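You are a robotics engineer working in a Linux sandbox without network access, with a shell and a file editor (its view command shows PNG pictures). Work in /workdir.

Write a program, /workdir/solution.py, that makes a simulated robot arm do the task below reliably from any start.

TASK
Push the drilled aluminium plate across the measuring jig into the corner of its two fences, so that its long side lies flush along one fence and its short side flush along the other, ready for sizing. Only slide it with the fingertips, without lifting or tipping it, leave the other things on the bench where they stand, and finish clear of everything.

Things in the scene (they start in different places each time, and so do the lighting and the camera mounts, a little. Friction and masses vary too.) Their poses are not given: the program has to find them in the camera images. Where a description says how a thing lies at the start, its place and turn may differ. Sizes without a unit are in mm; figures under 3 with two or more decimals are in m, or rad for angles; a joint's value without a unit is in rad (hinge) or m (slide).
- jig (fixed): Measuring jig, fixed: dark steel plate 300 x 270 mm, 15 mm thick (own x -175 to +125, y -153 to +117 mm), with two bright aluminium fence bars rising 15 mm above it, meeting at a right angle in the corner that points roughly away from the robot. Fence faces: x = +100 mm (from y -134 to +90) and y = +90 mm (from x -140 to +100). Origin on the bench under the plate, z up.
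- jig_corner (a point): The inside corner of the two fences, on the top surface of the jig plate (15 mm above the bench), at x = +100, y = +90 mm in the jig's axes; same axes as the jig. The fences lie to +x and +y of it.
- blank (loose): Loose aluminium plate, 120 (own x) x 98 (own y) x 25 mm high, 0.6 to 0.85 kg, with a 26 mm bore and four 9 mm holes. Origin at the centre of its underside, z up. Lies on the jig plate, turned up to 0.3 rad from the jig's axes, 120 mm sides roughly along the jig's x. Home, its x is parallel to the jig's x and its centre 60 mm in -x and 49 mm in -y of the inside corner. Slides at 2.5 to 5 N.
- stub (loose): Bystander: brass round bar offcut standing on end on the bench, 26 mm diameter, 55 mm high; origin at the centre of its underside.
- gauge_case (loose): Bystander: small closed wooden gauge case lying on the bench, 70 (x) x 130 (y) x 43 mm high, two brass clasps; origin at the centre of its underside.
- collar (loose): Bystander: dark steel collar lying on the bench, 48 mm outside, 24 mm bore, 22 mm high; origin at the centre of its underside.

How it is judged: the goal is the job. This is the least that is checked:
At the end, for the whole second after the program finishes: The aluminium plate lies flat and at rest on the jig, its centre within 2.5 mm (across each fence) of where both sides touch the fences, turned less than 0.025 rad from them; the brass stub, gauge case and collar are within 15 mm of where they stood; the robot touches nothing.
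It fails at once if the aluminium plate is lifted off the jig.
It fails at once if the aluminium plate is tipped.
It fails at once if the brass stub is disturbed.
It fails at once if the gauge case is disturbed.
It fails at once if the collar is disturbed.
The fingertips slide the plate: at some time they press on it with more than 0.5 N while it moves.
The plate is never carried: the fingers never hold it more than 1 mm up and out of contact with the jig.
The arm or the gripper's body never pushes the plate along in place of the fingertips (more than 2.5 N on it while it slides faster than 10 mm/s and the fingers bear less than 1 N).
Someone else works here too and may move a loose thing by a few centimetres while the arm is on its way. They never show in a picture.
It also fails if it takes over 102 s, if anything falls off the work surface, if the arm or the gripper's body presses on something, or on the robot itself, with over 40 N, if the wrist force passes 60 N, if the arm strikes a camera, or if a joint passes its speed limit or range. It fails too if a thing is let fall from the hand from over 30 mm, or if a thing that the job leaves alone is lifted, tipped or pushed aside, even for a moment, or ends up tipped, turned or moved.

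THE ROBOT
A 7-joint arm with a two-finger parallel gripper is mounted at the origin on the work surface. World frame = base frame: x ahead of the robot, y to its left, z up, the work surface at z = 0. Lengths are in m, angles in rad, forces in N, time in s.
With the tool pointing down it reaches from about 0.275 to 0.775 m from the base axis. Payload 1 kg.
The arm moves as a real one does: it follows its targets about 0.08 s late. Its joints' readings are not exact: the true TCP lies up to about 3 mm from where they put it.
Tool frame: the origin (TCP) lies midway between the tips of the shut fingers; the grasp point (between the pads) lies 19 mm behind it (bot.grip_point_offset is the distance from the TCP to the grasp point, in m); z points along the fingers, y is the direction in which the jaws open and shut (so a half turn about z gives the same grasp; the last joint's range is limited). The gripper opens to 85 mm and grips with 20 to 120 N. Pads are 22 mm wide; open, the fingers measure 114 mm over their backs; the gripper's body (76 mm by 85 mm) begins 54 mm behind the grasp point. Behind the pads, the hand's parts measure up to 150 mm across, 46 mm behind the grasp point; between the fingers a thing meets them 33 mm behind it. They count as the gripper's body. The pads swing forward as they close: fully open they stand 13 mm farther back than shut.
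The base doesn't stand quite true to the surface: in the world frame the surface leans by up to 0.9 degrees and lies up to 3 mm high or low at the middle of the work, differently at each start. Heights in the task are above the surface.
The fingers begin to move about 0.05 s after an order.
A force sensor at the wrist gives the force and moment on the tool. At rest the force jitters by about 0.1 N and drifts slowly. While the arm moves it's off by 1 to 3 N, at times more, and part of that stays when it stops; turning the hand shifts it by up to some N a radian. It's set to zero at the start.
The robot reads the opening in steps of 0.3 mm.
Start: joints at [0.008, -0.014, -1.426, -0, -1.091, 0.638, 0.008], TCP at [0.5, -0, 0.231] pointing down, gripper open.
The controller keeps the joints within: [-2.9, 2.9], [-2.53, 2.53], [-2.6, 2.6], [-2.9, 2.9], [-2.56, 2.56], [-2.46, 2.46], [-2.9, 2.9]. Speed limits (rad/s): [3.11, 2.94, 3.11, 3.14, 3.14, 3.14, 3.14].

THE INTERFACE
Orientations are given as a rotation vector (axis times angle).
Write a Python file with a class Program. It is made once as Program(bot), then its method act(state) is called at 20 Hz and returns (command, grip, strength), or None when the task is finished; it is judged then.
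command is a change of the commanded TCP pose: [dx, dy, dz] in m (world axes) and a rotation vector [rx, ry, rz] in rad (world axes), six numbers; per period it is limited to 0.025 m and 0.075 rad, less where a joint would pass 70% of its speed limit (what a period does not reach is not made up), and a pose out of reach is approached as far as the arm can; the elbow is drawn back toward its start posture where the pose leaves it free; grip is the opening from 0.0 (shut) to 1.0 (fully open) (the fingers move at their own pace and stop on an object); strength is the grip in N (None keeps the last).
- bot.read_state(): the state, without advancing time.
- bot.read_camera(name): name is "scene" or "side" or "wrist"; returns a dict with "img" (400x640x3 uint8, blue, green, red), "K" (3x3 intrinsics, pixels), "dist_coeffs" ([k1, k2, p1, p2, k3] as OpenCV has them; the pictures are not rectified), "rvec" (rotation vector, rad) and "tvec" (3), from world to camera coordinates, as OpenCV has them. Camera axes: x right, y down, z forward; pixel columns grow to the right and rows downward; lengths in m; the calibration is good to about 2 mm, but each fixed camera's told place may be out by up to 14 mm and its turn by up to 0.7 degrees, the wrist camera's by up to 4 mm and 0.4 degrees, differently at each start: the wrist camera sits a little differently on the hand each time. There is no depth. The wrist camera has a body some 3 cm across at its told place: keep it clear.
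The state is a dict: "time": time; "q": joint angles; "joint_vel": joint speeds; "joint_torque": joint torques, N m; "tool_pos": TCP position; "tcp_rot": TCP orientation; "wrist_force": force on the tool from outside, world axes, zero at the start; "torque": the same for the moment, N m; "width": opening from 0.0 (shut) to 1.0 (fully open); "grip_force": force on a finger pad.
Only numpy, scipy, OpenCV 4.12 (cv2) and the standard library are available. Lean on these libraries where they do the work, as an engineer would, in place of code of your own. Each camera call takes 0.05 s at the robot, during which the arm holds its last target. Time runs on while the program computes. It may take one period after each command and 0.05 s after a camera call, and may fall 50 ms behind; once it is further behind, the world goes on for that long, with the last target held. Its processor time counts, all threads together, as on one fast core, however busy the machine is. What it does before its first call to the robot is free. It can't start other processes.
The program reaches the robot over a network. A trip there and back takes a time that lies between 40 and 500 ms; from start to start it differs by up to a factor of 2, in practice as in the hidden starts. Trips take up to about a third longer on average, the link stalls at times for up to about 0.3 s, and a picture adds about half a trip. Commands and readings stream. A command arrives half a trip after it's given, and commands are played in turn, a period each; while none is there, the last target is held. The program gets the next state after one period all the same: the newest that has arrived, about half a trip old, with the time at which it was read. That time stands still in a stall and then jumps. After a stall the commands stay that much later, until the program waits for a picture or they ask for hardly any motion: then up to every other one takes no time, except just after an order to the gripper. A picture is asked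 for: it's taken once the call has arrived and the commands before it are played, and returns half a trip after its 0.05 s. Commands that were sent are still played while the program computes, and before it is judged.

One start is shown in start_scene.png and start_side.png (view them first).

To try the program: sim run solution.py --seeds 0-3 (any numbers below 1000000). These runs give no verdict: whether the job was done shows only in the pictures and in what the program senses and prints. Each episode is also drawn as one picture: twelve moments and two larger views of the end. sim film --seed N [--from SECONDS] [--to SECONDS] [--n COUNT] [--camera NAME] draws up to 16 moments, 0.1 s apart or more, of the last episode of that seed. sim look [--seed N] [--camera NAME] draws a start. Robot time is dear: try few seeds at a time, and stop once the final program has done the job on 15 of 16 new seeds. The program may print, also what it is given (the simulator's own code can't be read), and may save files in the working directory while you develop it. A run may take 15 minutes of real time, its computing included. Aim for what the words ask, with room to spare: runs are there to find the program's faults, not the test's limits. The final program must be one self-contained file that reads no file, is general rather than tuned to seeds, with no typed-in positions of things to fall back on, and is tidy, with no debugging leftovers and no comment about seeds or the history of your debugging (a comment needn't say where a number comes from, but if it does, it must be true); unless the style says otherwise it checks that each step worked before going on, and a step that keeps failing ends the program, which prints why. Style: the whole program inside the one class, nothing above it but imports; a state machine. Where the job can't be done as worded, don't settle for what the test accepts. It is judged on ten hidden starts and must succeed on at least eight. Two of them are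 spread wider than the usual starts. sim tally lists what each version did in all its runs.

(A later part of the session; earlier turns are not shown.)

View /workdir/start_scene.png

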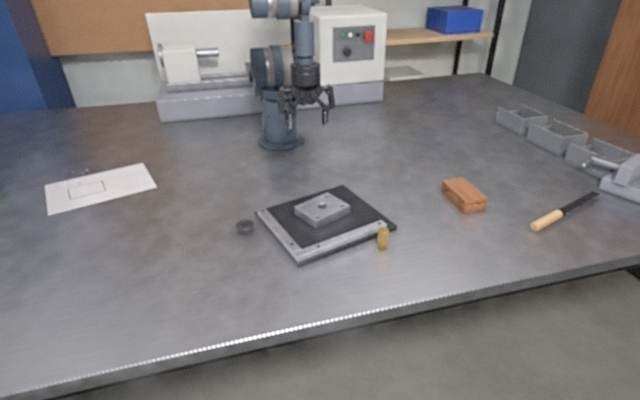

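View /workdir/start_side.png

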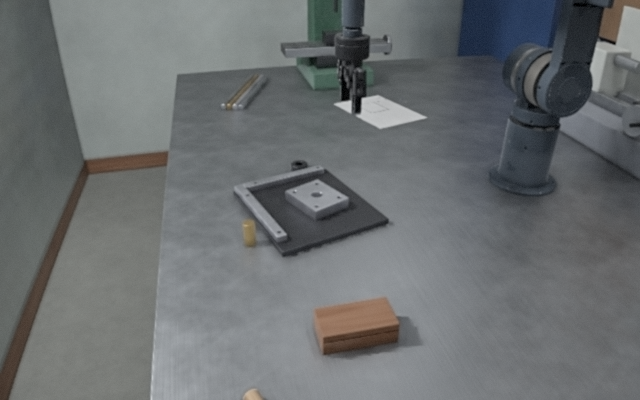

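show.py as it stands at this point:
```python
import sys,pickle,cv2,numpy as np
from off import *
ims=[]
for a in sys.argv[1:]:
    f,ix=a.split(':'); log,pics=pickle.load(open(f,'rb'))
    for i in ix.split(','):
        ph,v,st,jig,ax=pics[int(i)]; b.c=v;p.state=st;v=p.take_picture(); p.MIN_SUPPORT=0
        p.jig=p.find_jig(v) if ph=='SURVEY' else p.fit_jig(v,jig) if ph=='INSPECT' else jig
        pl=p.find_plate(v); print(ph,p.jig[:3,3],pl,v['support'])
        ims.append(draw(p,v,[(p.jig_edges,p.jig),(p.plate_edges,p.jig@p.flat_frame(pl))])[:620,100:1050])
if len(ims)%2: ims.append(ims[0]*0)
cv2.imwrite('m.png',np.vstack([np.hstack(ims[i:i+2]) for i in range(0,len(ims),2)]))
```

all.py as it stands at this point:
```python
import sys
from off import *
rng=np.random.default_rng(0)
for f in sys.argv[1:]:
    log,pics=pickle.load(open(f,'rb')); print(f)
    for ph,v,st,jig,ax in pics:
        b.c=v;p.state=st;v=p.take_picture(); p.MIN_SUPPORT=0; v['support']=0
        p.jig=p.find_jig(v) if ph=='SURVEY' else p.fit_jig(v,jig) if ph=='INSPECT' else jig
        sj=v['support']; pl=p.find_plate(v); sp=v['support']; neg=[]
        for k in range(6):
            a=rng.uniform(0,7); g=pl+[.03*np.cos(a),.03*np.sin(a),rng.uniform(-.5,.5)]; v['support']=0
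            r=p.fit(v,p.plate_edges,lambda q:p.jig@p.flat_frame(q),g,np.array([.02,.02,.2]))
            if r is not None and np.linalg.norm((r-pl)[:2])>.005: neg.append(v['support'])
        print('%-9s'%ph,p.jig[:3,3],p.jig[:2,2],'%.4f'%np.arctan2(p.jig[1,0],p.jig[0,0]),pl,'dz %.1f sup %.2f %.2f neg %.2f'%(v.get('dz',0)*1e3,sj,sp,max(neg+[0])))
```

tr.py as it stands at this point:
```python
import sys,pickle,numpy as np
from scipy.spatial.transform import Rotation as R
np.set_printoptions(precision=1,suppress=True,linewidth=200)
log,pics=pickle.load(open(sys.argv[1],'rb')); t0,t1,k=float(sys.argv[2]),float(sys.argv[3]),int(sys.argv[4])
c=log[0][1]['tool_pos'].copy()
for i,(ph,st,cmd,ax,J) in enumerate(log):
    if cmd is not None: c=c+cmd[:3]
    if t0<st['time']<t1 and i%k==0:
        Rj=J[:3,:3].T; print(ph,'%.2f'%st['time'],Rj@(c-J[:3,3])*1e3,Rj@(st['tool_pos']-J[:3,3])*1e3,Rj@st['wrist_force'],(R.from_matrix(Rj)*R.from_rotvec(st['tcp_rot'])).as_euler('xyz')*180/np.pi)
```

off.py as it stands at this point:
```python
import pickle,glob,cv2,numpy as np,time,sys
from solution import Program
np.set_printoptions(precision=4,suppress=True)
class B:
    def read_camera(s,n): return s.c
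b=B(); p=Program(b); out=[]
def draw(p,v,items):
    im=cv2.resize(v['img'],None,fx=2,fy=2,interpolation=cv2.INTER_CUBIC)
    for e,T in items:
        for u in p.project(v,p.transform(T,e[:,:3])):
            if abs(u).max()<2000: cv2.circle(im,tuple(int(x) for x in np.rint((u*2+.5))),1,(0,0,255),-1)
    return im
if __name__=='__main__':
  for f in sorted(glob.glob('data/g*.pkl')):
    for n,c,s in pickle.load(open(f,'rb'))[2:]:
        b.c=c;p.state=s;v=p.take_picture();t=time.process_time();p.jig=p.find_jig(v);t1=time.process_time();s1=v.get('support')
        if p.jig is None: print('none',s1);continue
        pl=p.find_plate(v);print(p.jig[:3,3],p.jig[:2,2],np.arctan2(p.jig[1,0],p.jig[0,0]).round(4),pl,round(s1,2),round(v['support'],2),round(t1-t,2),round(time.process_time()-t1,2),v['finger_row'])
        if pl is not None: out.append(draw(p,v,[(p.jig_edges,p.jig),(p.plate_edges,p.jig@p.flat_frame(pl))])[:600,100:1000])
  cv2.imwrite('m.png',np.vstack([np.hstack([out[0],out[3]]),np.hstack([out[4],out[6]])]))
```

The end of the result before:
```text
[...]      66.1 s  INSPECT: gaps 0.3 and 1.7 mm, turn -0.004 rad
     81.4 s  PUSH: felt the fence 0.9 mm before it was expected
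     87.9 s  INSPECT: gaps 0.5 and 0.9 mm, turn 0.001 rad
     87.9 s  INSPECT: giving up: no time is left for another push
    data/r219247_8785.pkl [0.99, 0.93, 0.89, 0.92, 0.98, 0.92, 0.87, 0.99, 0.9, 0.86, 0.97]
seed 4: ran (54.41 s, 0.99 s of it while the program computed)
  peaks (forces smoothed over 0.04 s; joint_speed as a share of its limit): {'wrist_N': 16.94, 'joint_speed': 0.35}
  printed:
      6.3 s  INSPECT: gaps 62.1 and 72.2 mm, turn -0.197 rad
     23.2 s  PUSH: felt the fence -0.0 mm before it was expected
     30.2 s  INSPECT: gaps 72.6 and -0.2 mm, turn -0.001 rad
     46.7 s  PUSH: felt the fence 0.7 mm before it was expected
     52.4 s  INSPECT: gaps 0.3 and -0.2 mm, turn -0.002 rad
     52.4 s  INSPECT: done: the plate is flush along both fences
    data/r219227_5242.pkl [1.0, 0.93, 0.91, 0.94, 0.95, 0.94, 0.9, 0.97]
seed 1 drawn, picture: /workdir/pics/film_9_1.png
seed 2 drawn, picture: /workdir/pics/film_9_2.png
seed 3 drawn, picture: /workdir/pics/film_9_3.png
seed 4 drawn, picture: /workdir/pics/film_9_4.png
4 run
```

```bash
cd /workdir; python3 show.py data/r219247_8785.pkl:4,7,10,9 data/r219229_5562.pkl:7 data/r219227_5242.pkl:7; python3 all.py data/r219247*;  python3 tr.py data/r219247_8785.pkl 14 35 6; python3 tr.py data/r219247_8785.pkl 75 84 5
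```

View /workdir/m.png

View /workdir/pics/film_9_3.png

```text
INSPECT [ 0.5645 -0.096   0.0115] [-0.0622  0.0397  0.0071] 0.9817073170731707
INSPECT [ 0.5625 -0.0959  0.011 ] [ 0.0397  0.0393 -0.0038] 0.9875
INSPECT [ 0.5643 -0.0959  0.0114] [0.0395 0.0401 0.0008] 0.9666666666666667
DESCEND [ 0.5629 -0.0962  0.011 ] [ 0.0396  0.0402 -0.0028] 0.8615384615384616
INSPECT [0.569  0.0776 0.0158] [0.0402 0.0415 0.003 ] 0.9583333333333334
INSPECT [0.6205 0.0015 0.0132] [ 0.0397  0.0412 -0.0016] 0.975
data/r219247_8785.pkl
SURVEY    [ 0.5631 -0.0957  0.0115] [-0.0018 -0.0005] -0.7133 [-0.0495 -0.0289 -0.21  ] dz 0.3 sup 0.99 0.98 neg 0.00
INSPECT   [ 0.5625 -0.096   0.0112] [-0.0044 -0.0017] -0.7103 [-0.0499 -0.029  -0.2072] dz 0.8 sup 1.00 0.93 neg 0.38
APPROACH  [ 0.5625 -0.096   0.0112] [-0.0044 -0.0017] -0.7103 [-0.0496 -0.0283 -0.2038] dz 0.1 sup 0.00 0.89 neg 0.36
DESCEND   [ 0.5631 -0.0957  0.0112] [-0.0044 -0.0017] -0.7103 [-0.05   -0.0286 -0.2042] dz 0.5 sup 0.00 0.92 neg 0.32
INSPECT   [ 0.5645 -0.096   0.0115] [-0.0024 -0.0002] -0.7156 [-0.0622  0.0397  0.0071] dz 1.4 sup 0.86 0.98 neg 0.00
APPROACH  [ 0.5645 -0.096   0.0115] [-0.0024 -0.0002] -0.7156 [-0.0604  0.0404  0.0074] dz 1.8 sup 0.00 0.92 neg 0.36
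DESCEND   [ 0.5663 -0.0967  0.0115] [-0.0024 -0.0002] -0.7156 [-0.0628  0.0397  0.0075] dz 2.1 sup 0.00 0.87 neg 0.37
INSPECT   [ 0.5625 -0.0959  0.011 ] [-0.0032 -0.0014] -0.7098 [ 0.0397  0.0393 -0.0038] dz 0.0 sup 0.80 0.99 neg 0.35
APPROACH  [ 0.5625 -0.0959  0.011 ] [-0.0032 -0.0014] -0.7098 [ 0.0402  0.0394 -0.002 ] dz 0.6 sup 0.00 0.90 neg 0.47
DESCEND   [ 0.5629 -0.0962  0.011 ] [-0.0032 -0.0014] -0.7098 [ 0.0396  0.0402 -0.0028] dz 1.0 sup 0.00 0.86 neg 0.36
INSPECT   [ 0.5643 -0.0959  0.0114] [-0.0029  0.0006] -0.7123 [0.0395 0.0401 0.0008] dz 0.1 sup 0.75 0.97 neg 0.34
DESCEND 14.15 [ -55.7 -112.    12.8] [ -55.2 -111.9   18.3] [-1.6 -0.9 -0.1] [180.  -0.  90.]
DESCEND 14.45 [ -55.7 -111.9    9.7] [ -55.5 -112.    15.3] [-1.2 -0.7 -0.4] [-180.   -0.   90.]
DESCEND 14.75 [ -55.7 -111.9    6.2] [ -55.3 -112.    11.8] [-1.7 -0.4 -0.3] [-180.   -0.   90.]
DESCEND 15.05 [ -55.8 -111.9    4.2] [ -55.2 -111.9    9.8] [-1.1 -1.3 -0.3] [180.  -0.  90.]
DESCEND 15.35 [ -55.8 -111.9    4. ] [ -55.7 -111.8    5.3] [-1.2 -0.5 -0.5] [-180.   -0.   90.]
DESCEND 15.65 [ -55.8 -111.9    4. ] [ -55.4 -111.6    4.8] [-0.9 -0.5 -0.2] [180.  -0.  90.]
DESCEND 15.96 [ -55.8 -111.9    4. ] [ -55.4 -111.6    4.8] [-1.  -0.7 -0.3] [180.  -0.  90.]
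DESCEND 16.25 [ -55.8 -111.9    4. ] [ -55.4 -111.5    4.8] [-0.9 -0.6 -0.2] [180.  -0.  90.]
DESCEND 16.56 [ -55.8 -111.9    4. ] [ -55.4 -111.6    4.7] [-1.1 -0.8 -0.3] [180.  -0.  90.]
DESCEND 16.85 [ -55.8 -111.9    4. ] [ -55.8 -111.7    4.2] [-1.1 -0.9 -0.4] [-180.    0.   90.]
PUSH 17.82 [ -55.7 -112.2    4. ] [ -55.6 -112.     4.2] [-1.3 -0.7 -0.6] [-180.   -0.   90.]
PUSH 18.12 [ -55.7 -108.6    4. ] [ -55.5 -112.2    4.2] [-1.3 -0.7 -0.3] [-180.    0.   90.]
PUSH 18.42 [ -55.7 -106.1    4. ] [ -55.5 -112.1    4.2] [-1.2 -1.  -0.3] [-180.    0.   90.]
PUSH 18.73 [ -55.7 -101.1    4. ] [ -56.3 -107.     4.1] [-1.3 -0.3 -0.7] [-180.    0.   90.]
PUSH 19.02 [-55.7 -98.8   4. ] [ -55.5 -104.8    4.6] [-0.9 -0.9 -0.3] [-180.    0.   90.]
PUSH 19.32 [-55.7 -93.7   4. ] [-55.3 -99.7   4.7] [-1.  -0.7 -0.1] [180.   0.  90.]
PUSH 19.62 [-55.7 -91.1   4. ] [-55.3 -97.    4.7] [-1.  -0.8 -0.4] [180.   0.  90.]
PUSH 19.93 [-55.7 -87.3   4. ] [-55.3 -93.3   4.7] [-0.7 -1.7  0.6] [180.   0.  90.]
PUSH 20.23 [-55.7 -83.4   4. ] [-55.3 -89.1   4.7] [-1.1 -2.1  0.4] [180.   0.  90.]
PUSH 20.52 [-55.7 -80.7   4. ] [-55.4 -86.7   4.7] [-0.9 -2.2  0.7] [180.   0.  90.]
PUSH 20.83 [-55.7 -75.7   4. ] [-55.3 -81.2   4.7] [-0.5 -2.1  0.8] [180.   0.  90.]
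PUSH 21.12 [-55.7 -73.4   4. ] [-55.4 -79.4   4.7] [-0.7 -2.1  0.8] [-180.    0.   90.]
PUSH 21.43 [-55.7 -68.1   4. ] [-55.3 -74.1   4.7] [-0.3 -1.9  0.9] [180.  -0.  90.]
PUSH 21.73 [-55.7 -65.6   4. ] [-55.4 -71.3   4.7] [-0.5 -1.7  1.2] [-180.    0.   90.]
PUSH 22.02 [-55.7 -61.5   4. ] [-55.3 -67.5   4.7] [-0.8 -1.9  0.6] [180.  -0.  90.]
PUSH 22.32 [-55.7 -57.9   4. ] [-55.4 -63.6   4.7] [-1.1 -1.8  1. ] [-180.    0.   90.]
PUSH 22.63 [-55.7 -54.9   4. ] [-55.4 -60.9   4.7] [-0.4 -2.3  1. ] [180.  -0.  90.]
PUSH 22.93 [-55.7 -50.1   4. ] [-55.6 -55.9   4.7] [-1.  -2.2  2. ] [-180.    0.   90.]
PUSH 23.22 [-55.7 -47.9   4. ] [-55.6 -53.9   4.6] [-0.8 -2.2  1.3] [-180.    0.   90.]
PUSH 23.52 [-55.7 -42.5   4. ] [-55.3 -48.3   4.7] [-1.3 -1.7  0.8] [180.  -0.  90.]
PUSH 23.82 [-55.7 -40.    4. ] [-55.4 -46.    4.7] [-1.3 -2.1  1.3] [-180.   -0.   90.]
PUSH 24.13 [-55.7 -35.5   4. ] [-55.3 -41.5   4.7] [-0.9 -2.   0.8] [180.  -0.  90.]
PUSH 24.43 [-55.7 -32.1   4. ] [-55.4 -38.    4.7] [-1.4 -2.5  1.3] [-180.   -0.   90.]
PUSH 24.73 [-55.7 -28.9   4. ] [-55.4 -34.9   4.7] [-1.  -2.6  1. ] [180.  -0.  90.]
PUSH 25.02 [-55.7 -26.    4. ] [-55.4 -29.9   4.7] [-1.3 -1.8  1.5] [-180.   -0.   90.]
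PUSH 25.32 [-55.7 -26.    4. ] [-55.5 -27.9   4.6] [-1.  -2.7  1.4] [-180.   -0.   90.]
PUSH 25.62 [-55.7 -26.    4. ] [-55.4 -25.4   4.7] [-1.3 -2.2  1.1] [-180.   -0.   90.]
PUSH 25.93 [-55.7 -25.4   4. ] [-55.4 -25.4   4.7] [-1.2 -2.1  1. ] [-180.   -0.   90.]
PUSH 26.23 [-55.7 -24.2   4. ] [-55.4 -25.4   4.7] [-1.1 -2.1  0.8] [-180.   -0.   90.]
PUSH 26.52 [-55.7 -23.    4. ] [-55.4 -25.3   4.7] [-1.8 -2.3 -0.1] [-180.    -0.    89.9]
PUSH 26.82 [-55.7 -21.8   4. ] [-55.3 -23.5   4.7] [-0.8 -2.3  0.4] [180.  -0.  90.]
PUSH 27.13 [-55.7 -20.6   4. ] [-55.6 -22.4   4.7] [-0.6 -2.4  0.7] [-180.   -0.   90.]
PUSH 27.43 [-55.7 -19.4   4. ] [-55.7 -21.2   4.7] [-1.1 -2.6  1.1] [-180.    0.   90.]
PUSH 27.73 [-55.7 -18.2   4. ] [-55.5 -19.9   4.7] [-0.9 -2.6  1.3] [-180.   -0.   90.]
PUSH 28.03 [-55.7 -17.    4. ] [-55.6 -19.3   4.7] [-1.7 -6.6  3.4] [-180.     0.1   90. ]
RETREAT 28.32 [-55.7 -16.5   4. ] [-55.6 -19.3   4.7] [ -1.6 -11.    5.8] [-179.9    0.2   89.9]
RETREAT 28.63 [-55.7 -23.4   4. ] [-55.7 -19.3   4.7] [ -1.6 -15.3   7.6] [-179.9    0.3   89.9]
RETREAT 28.93 [-55.7 -26.3   8. ] [-55.6 -19.3   4.7] [ -2.4 -14.8   8. ] [-179.9    0.3   90. ]
RETREAT 29.23 [-55.7 -26.3  45.4] [-54.2 -24.1   3.8] [-1.1 -0.7 -0.6] [179.9   0.1  90.1]
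RETREAT 29.52 [-55.7 -26.3  54. ] [-58.5 -28.   15.4] [-1.9 -1.5 -1.2] [-179.7    0.2   90. ]
RETREAT 29.82 [-55.7 -26.3  54. ] [-53.5 -25.   56. ] [-1.1 -0.8  0. ] [179.7  -0.2  90. ]
RETREAT 30.12 [-55.7 -26.3  54. ] [-54.1 -25.3  56.9] [-1.  -0.6 -0.2] [179.8  -0.1  90. ]
INSPECT 30.43 [-54.9 -23.4  58.7] [-54.2 -25.4  56.8] [-0.8 -0.5 -0.3] [179.8  -0.1  90. ]
INSPECT 30.73 [-52.3 -12.8  75.7] [-54.7 -25.7  55.6] [-0.9 -0.6  0.1] [179.9  -0.   89.9]
INSPECT 31.02 [-48.1   3.9 102.5] [-55.8 -24.3  60.6] [-1.  -0.3 -0.4] [-179.7    0.3   84.6]
INSPECT 31.32 [-43.1  24.  134.7] [-52.1 -11.   81.7] [ 0.5 -0.4 -0.7] [-179.7    0.3   73. ]
INSPECT 31.62 [-38.1  44.1 166.8] [-47.3   7.3 110.9] [-0.6  0.3 -0.4] [-179.8    0.3   56.8]
INSPECT 31.93 [-34.   60.8 193.6] [-41.8  27.9 143.7] [ 0.  -0.2 -1.6] [-179.8    0.4   38.5]
INSPECT 32.23 [-31.3  71.4 210.6] [-37.5  46.7 174.5] [ 0.9 -0.6 -0.8] [-179.9    0.5   21.4]
INSPECT 32.52 [-30.6  74.3 215.3] [-34.3  61.1 198.2] [ 1.3 -1.6 -0.8] [179.9   0.6   8.1]
INSPECT 32.83 [-30.6  74.3 215.3] [-32.   69.5 211.3] [ 0.7 -0.5  0.1] [179.9   0.6   0.8]
INSPECT 33.12 [-30.6  74.3 215.3] [-30.9  73.4 214.8] [ 0.6 -0.4 -0.1] [-179.9    0.3   -0. ]
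INSPECT 33.42 [-30.6  74.3 215.3] [-30.5  74.3 215.6] [ 1.3 -0.9 -0.4] [-179.8    0.2   -0. ]
INSPECT 33.73 [-30.6  74.3 215.3] [-30.4  74.5 215.7] [ 1.1 -0.6 -0.6] [-179.8    0.2    0. ]
APPROACH 34.74 [-33.9  72.9 212.9] [-32.2  73.6 215.7] [ 1.1 -0.6 -0.6] [-179.6    0.1    0.3]
DESCEND 75.03 [ 39.5 -34.    4.9] [ 39.7 -33.9   7.5] [-1.  -0.6 -0.7] [-180.    0.   90.]
DESCEND 75.28 [ 39.5 -34.    4.9] [ 39.5 -34.    7. ] [-1.  -0.4 -0.4] [-180.    0.   90.]
DESCEND 75.53 [ 39.5 -34.    4.9] [ 39.9 -33.8   5.6] [-1.3 -0.6 -0.3] [180.  -0.  90.]
DESCEND 75.78 [ 39.5 -34.    4.9] [ 39.8 -33.9   5.5] [-1.3 -0.8 -0.3] [180.  -0.  90.]
DESCEND 76.03 [ 39.5 -34.    4.9] [ 39.8 -33.9   5.5] [-1.2 -0.7 -0.2] [180.  -0.  90.]
DESCEND 76.28 [ 39.5 -34.    4.9] [ 40.  -33.8   5.5] [-1.2 -0.5 -0.1] [180.  -0.  90.]
DESCEND 76.53 [ 39.5 -34.    4.9] [ 40.  -33.8   5.5] [-1.2 -0.5 -0.2] [180.  -0.  90.]
PUSH 77.46 [ 39.5 -34.9   4.9] [ 40.  -34.7   5.5] [-1.1 -0.4 -0.2] [180.  -0.  90.]
PUSH 77.71 [ 39.5 -30.4   4.9] [ 40.  -34.7   5.5] [-1.3 -0.6 -0.3] [180.  -0.  90.]
PUSH 77.96 [ 39.5 -28.9   4.9] [ 39.7 -34.7   5.3] [-1.1 -1.1  0. ] [-180.    0.   90.]
PUSH 78.21 [ 39.5 -26.2   4.9] [ 37.6 -31.1   3. ] [-1.5 -0.9 -0.2] [-179.8    0.1   90.1]
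PUSH 78.46 [ 39.5 -26.2   4.9] [ 38.8 -28.8   4.9] [-1.5 -0.8 -0.6] [-179.9    0.    90. ]
PUSH 78.71 [ 39.5 -26.2   4.9] [ 39.7 -25.9   5.5] [-1.  -0.7 -0.3] [180.  -0.  90.]
PUSH 78.96 [ 39.5 -26.2   4.9] [ 39.7 -25.8   5.5] [-1.4 -1.  -0.3] [-180.   -0.   90.]
PUSH 79.21 [ 39.5 -25.6   4.9] [ 39.8 -25.7   5.5] [-1.5 -0.9 -0.5] [180.  -0.  90.]
PUSH 79.46 [ 39.5 -24.6   4.9] [ 39.8 -25.8   5.6] [-1.7 -0.9 -0.4] [180.  -0.  90.]
PUSH 79.71 [ 39.5 -23.6   4.9] [ 39.8 -25.7   5.6] [-1.5 -0.6 -0.2] [180.  -0.  90.]
PUSH 79.96 [ 39.5 -22.6   4.9] [ 39.8 -24.5   5.5] [-0.9 -0.8 -0.3] [180.  -0.  90.]
PUSH 80.21 [ 39.5 -21.6   4.9] [ 39.8 -23.4   5.5] [-1.5 -0.8 -0.4] [180.  -0.  90.]
PUSH 80.47 [ 39.5 -20.6   4.9] [ 39.8 -22.3   5.5] [-1.  -0.8 -0.4] [180.  -0.  90.]
PUSH 80.71 [ 39.5 -19.6   4.9] [ 39.8 -21.3   5.5] [-1.4 -0.7 -0.7] [180.  -0.  90.]
PUSH 80.96 [ 39.5 -18.6   4.9] [ 39.7 -20.5   5.6] [-1.1 -2.1 -0. ] [-180.    0.   90.]
PUSH 81.21 [ 39.5 -17.6   4.9] [ 39.5 -20.    5.6] [-1.  -7.7  1.9] [-179.9    0.    89.9]
RETREAT 81.46 [ 39.5 -17.8   4.9] [ 39.4 -19.9   5.6] [ -1.1 -11.4   3.4] [-179.9    0.1   89.9]
RETREAT 81.72 [ 39.5 -24.1   4.9] [ 39.4 -19.9   5.6] [ -1.1 -14.8   4.5] [-179.9    0.2   89.9]
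RETREAT 81.96 [ 39.5 -27.    5.9] [ 39.4 -19.9   5.6] [ -1.4 -15.8   5.1] [-179.8    0.3   89.9]
RETREAT 82.21 [ 39.5 -27.   33.5] [ 40.5 -21.6   4.7] [-0.5 -0.6 -0.1] [-180.     0.2   90.2]
RETREAT 82.46 [ 39.5 -27.   54.9] [ 40.1 -26.3   5.9] [-1.1 -0.5  0. ] [180.   0.  90.]
RETREAT 82.72 [ 39.5 -27.   54.9] [ 38.1 -27.5  33.2] [-2.2 -1.8 -0.1] [-179.9    0.1   90. ]
RETREAT 82.96 [ 39.5 -27.   54.9] [ 41.5 -25.9  58. ] [-0.9 -0.4  0.5] [179.7  -0.1  90. ]
RETREAT 83.17 [ 39.5 -27.   54.9] [ 41.1 -26.2  57.9] [-1.2 -0.4 -0.7] [179.8  -0.1  90. ]
INSPECT 83.46 [ 38.2 -25.1  57.9] [ 40.9 -26.   57.9] [-1.2 -0.5 -0.6] [179.8  -0.1  90. ]
INSPECT 83.71 [ 33.1 -17.7  69.6] [ 40.6 -26.2  57.3] [-1.2 -0.3 -0.3] [179.9  -0.1  90. ]
INSPECT 83.89 [24.7 -5.5 88.8] [ 39.9 -26.5  56.7] [-1.  -0.6 -0.2] [180.   -0.   89.2]
```

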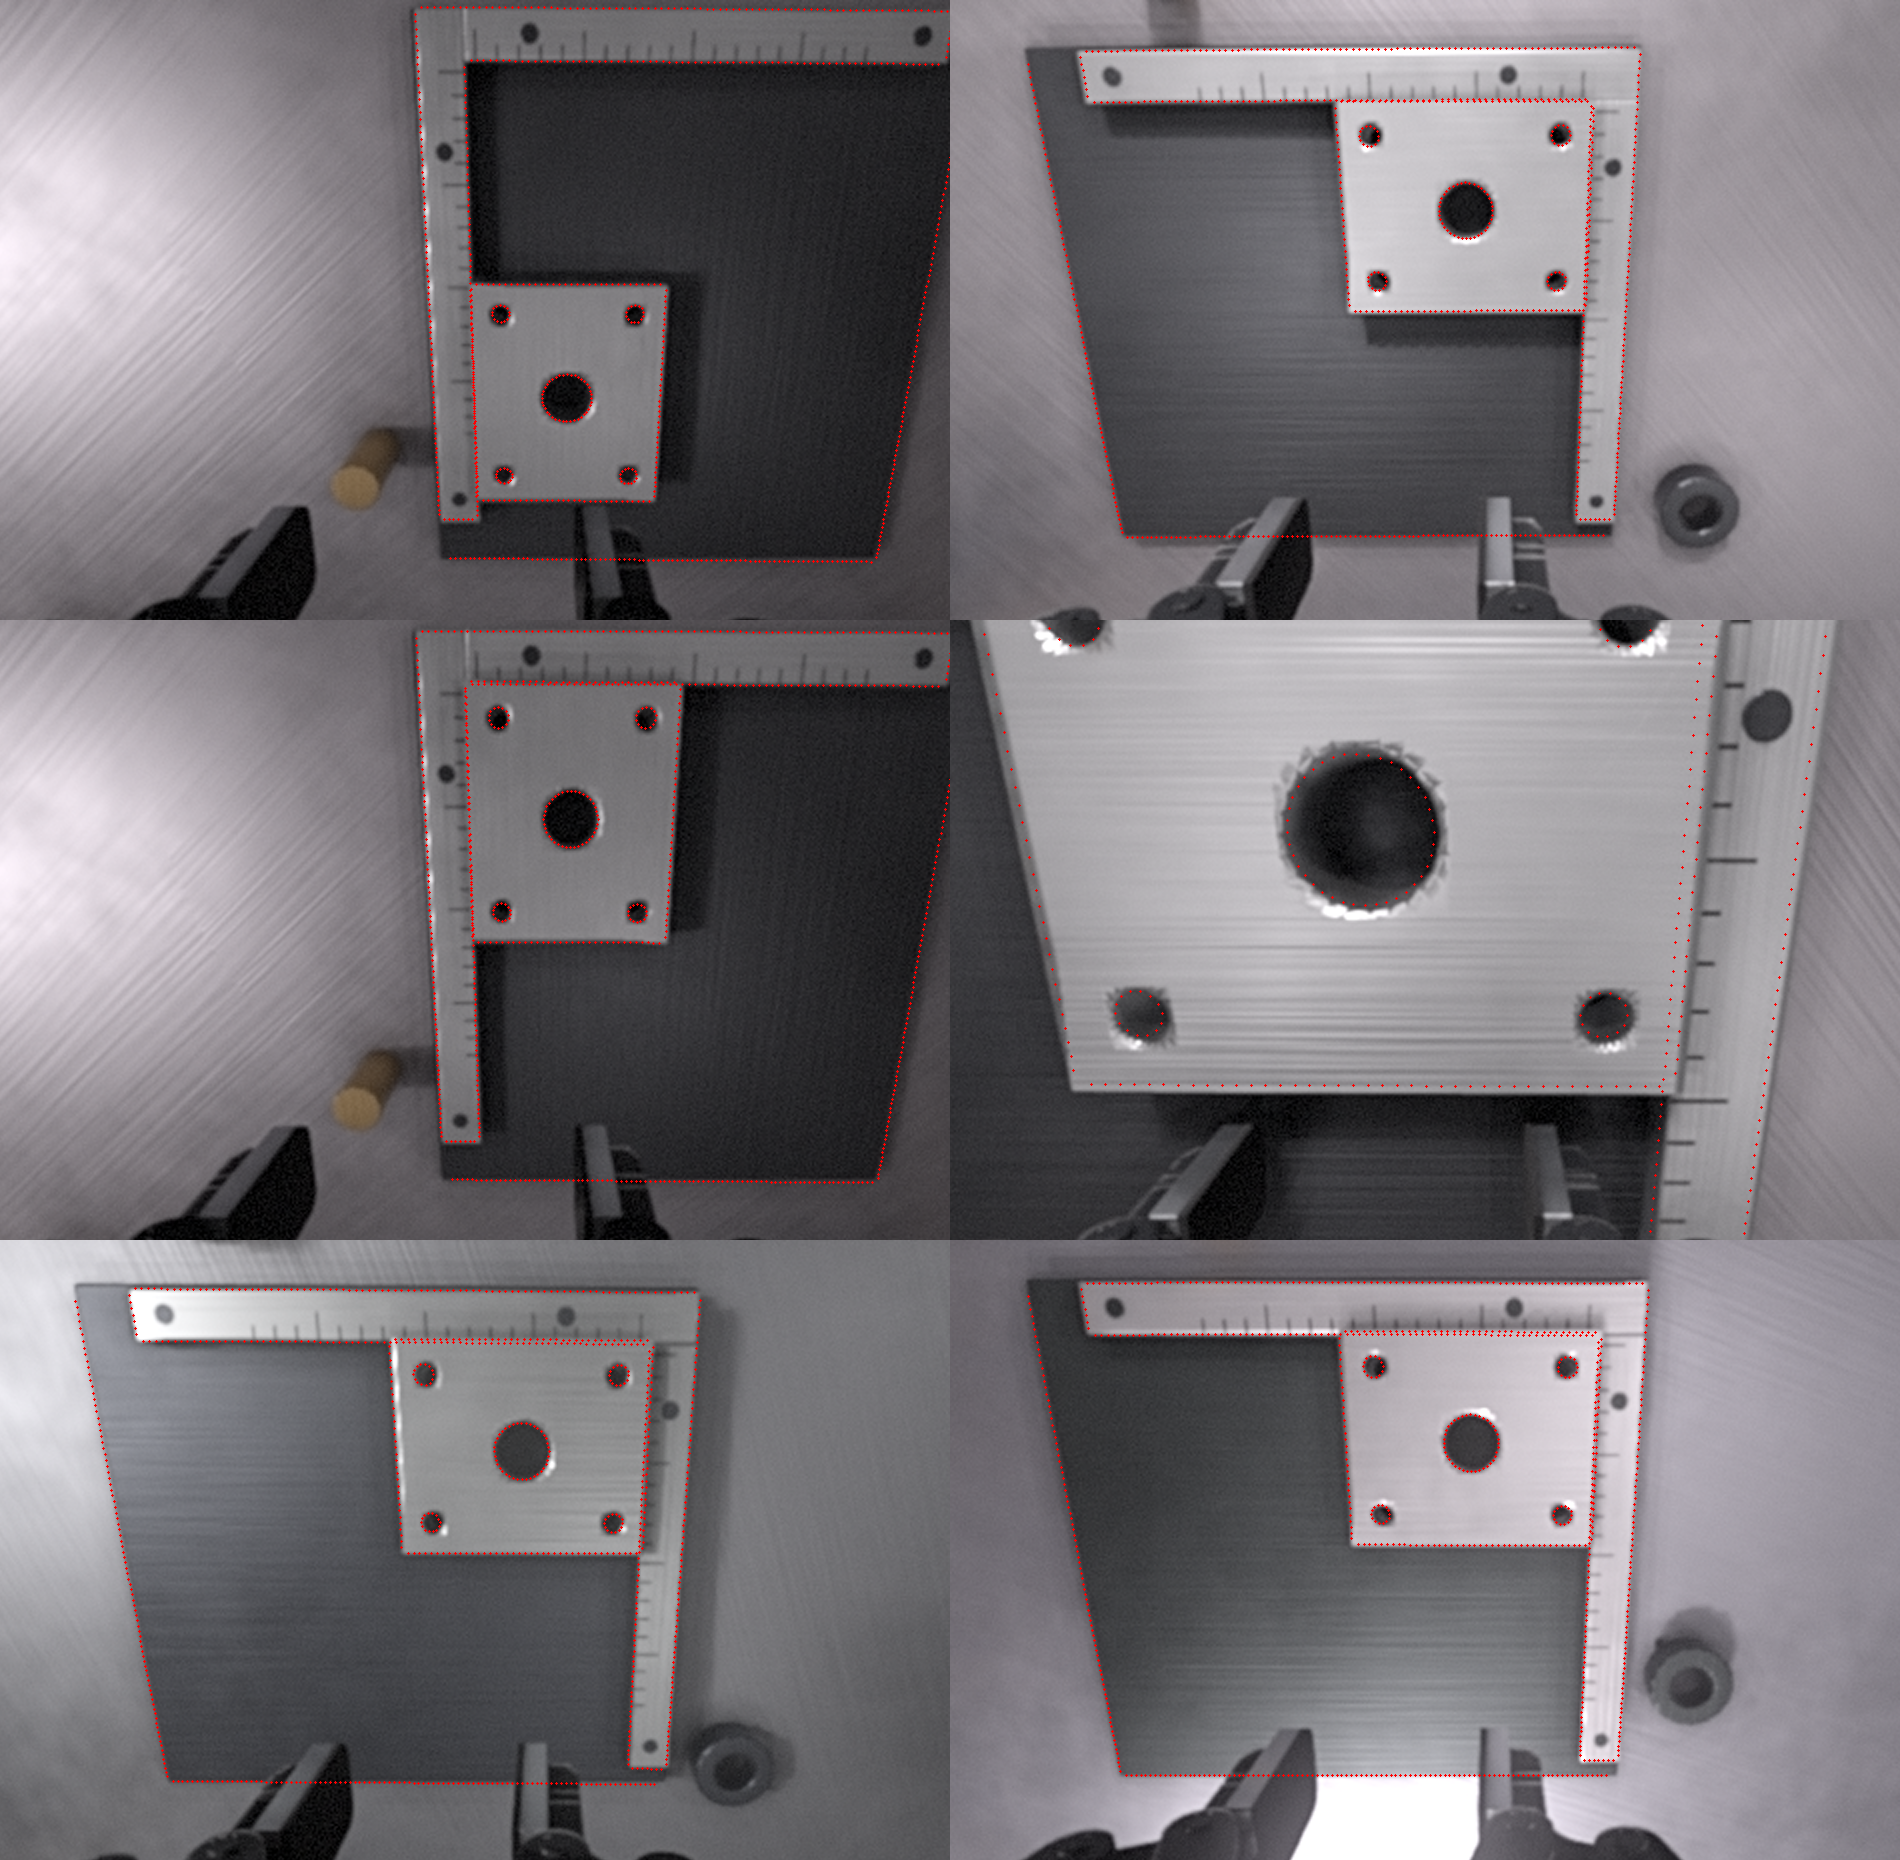

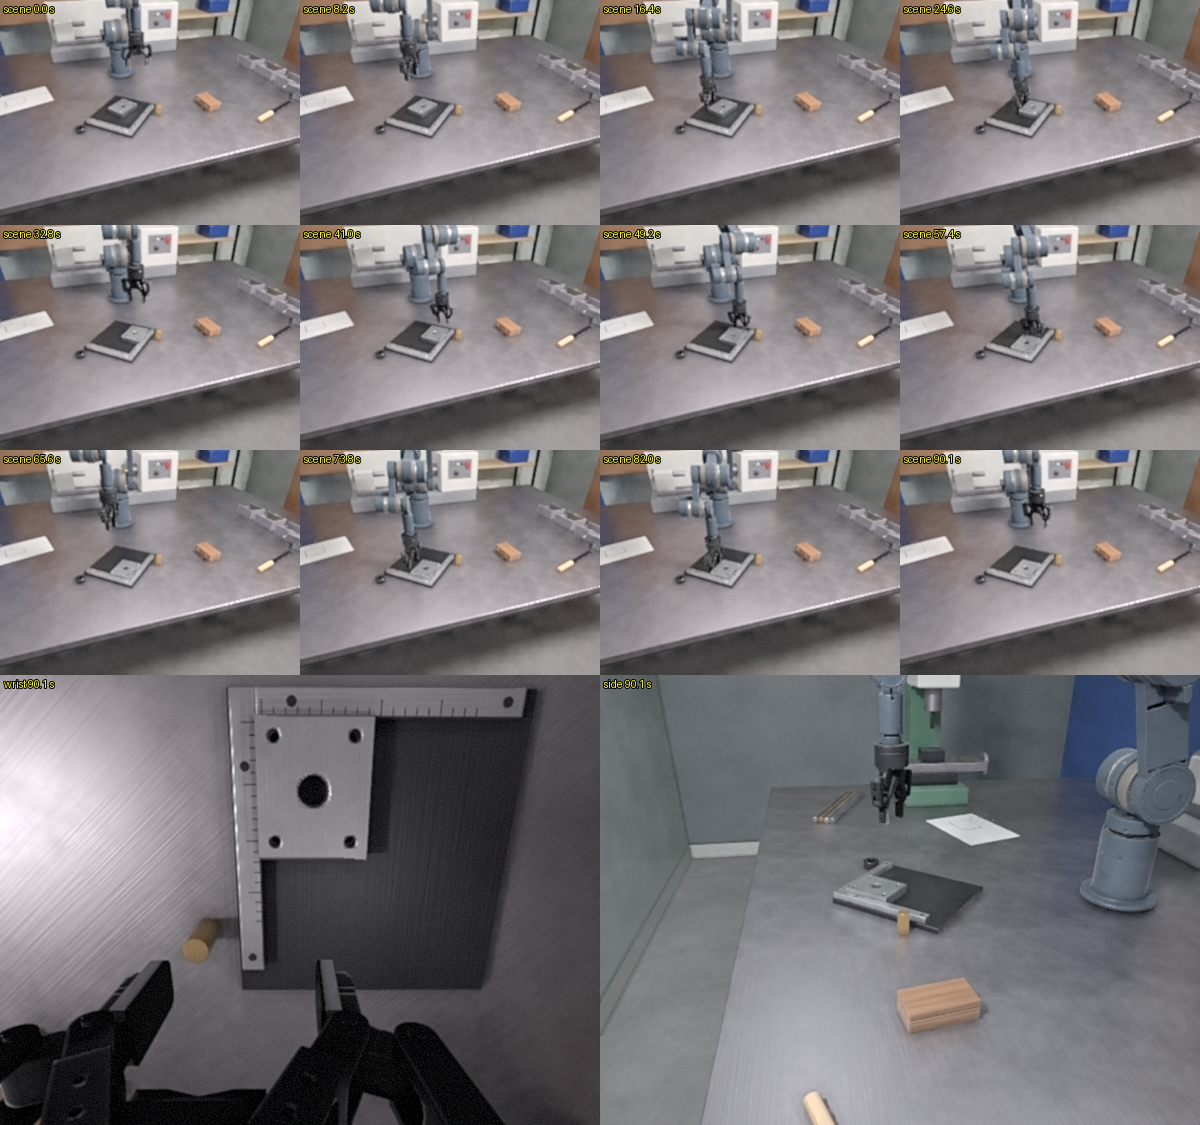

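```bash
cd /workdir; cat > zoom.py <<'E'
import sys
from off import *
ims=[]
for a in sys.argv[1:]:
    f,ix=a.split(':'); log,pics=pickle.load(open(glob.glob(f)[0],'rb'))
    for i in ix.split(','):
        ph,v,st,jig,ax=pics[int(i)]; b.c=v;p.state=st;v=p.take_picture()
        J=p.fit_jig(v,jig); p.jig=J; pl=p.find_plate(v)
        X,Y=np.meshgrid(np.arange(-.06,.14,.00025),np.arange(.13,-.04,-.00025))
        uv=p.project(v,p.transform(J,np.dstack([X,Y,X*0+.015]))).reshape(*X.shape,2).astype('f4')
        im=cv2.remap(v['img'],uv,None,cv2.INTER_CUBIC); im=cv2.normalize(im,None,0,255,cv2.NORM_MINMAX)
        for e in p.jig_edges[::2]: cv2.circle(im,(int(round((e[0]+.06)/.00025)),int(round((.13-e[1])/.00025))),1,(0,0,255),-1)
        ims.append(im)
        # screws
        o=[]
        for c in [(-.127,.101),(.065,.101),(.111,.06),(.111,-.121)]:
            X,Y=np.meshgrid(c[0]+np.arange(-.007,.007,.00025),c[1]+np.arange(-.007,.007,.00025))
            uv=p.project(v,p.transform(J,np.dstack([X,Y,X*0+.015]))).reshape(*X.shape,2).astype('f4')
            g=cv2.remap(v['gray'],uv,None,cv2.INTER_CUBIC); m=g<(g.min()+np.percentile(g,70))/2
            o+=[X[m].mean()*1e3,Y[m].mean()*1e3,np.sqrt(m.sum()/np.pi)/4]
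        print(np.round(o,1),(p.HOME-pl[:2])*1e3)
        for E,T in((p.jig_edges,J),(p.plate_edges,J@p.flat_frame(pl))):
            t,n,vis,fo=p.find_edges(v,E,T,3); m=np.sum((t-p.project(v,p.transform(T,E[:,:3])))*n,1)
            br=np.r_[0,1+np.where(np.linalg.norm(np.diff(E[:,:2],axis=0),axis=1)>.0045)[0],len(E)]
            print('    ',[round(float(np.median(m[a:c][fo[a:c]])),1) if fo[a:c].any() else None for a,c in zip(br[:-1],br[1:])])
if len(ims)%2: ims.append(ims[0]*0)
cv2.imwrite('m.png',np.vstack([np.hstack(ims[i:i+2]) for i in range(0,len(ims),2)]))
E
python3 zoom.py 'data/r219247*:7,10' 'data/r219229*:7' 'data/r219232*:7' 'data/r219227*:7,4'
```

View /workdir/m.png

```text
[-126.8  100.9    4.1   60.8  100.5    3.6  111.8   59.     3.8  111.3
 -122.8    3.7] [0.3043 1.6939]
     [-0.5, 0.0, -0.2, 0.0, -1.2, None, 0.0, None]
     [0.7, 0.7, -1.0, -0.2, 0.2, 0.5, 0.4, 0.4, 0.6]
[-126.9  100.6    4.    60.8  100.6    3.7  111.9   59.1    3.9  111.5
 -122.1    4. ] [0.538  0.9358]
     [-0.5, 0.3, -0.2, 0.0, None, -1.5, None, -0.3]
     [0.8, 1.2, -1.0, -0.5, 0.3, 0.8, 0.4, 0.5, 0.7]
[-125.3  101.5    4.2   61.1  101.4    3.9  108.4   60.7    5.6  112.
 -119.7    3.8] [-0.155  -0.5488]
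     [1.0, 0.5, 0.2, 0.0, 0.0, None, 0.0, None]
     [0.5, 1.0, -0.7, -0.3, 0.5, 0.6, 0.9, 1.0, 0.7]
[-126.3  101.3    4.1   60.7  101.2    3.6  109.2   60.     4.8  111.4
 -120.7    3.8] [0.2297 0.4251]
     [0.3, 0.2, 0.0, 0.0, -0.8, None, 0.0, None]
     [0.0, 0.3, -1.0, -0.5, 0.0, 0.5, 0.1, 0.2, 0.4]
[-126.   101.6    4.1   61.1  100.2    4.   111.2   60.6    3.8  111.7
 -121.4    3.7] [ 0.3223 -0.1848]
     [-0.2, 0.2, 0.0, 0.2, -1.0, None, 0.0, None]
     [0.3, 1.2, -0.9, -1.0, 0.3, 0.2, 0.0, 0.6, 0.5]
[-125.5  101.6    4.    60.7  101.7    3.6  111.6   60.6    4.   111.9
 -120.9    4.1] [72.6339 -0.1595]
     [0.0, 0.5, 0.0, 0.5, None, -0.8, None, 0.0]
     [0.0, 0.2, -0.5, -0.7, 0.3, 0.0, 0.3, 0.3, 0.3]
```

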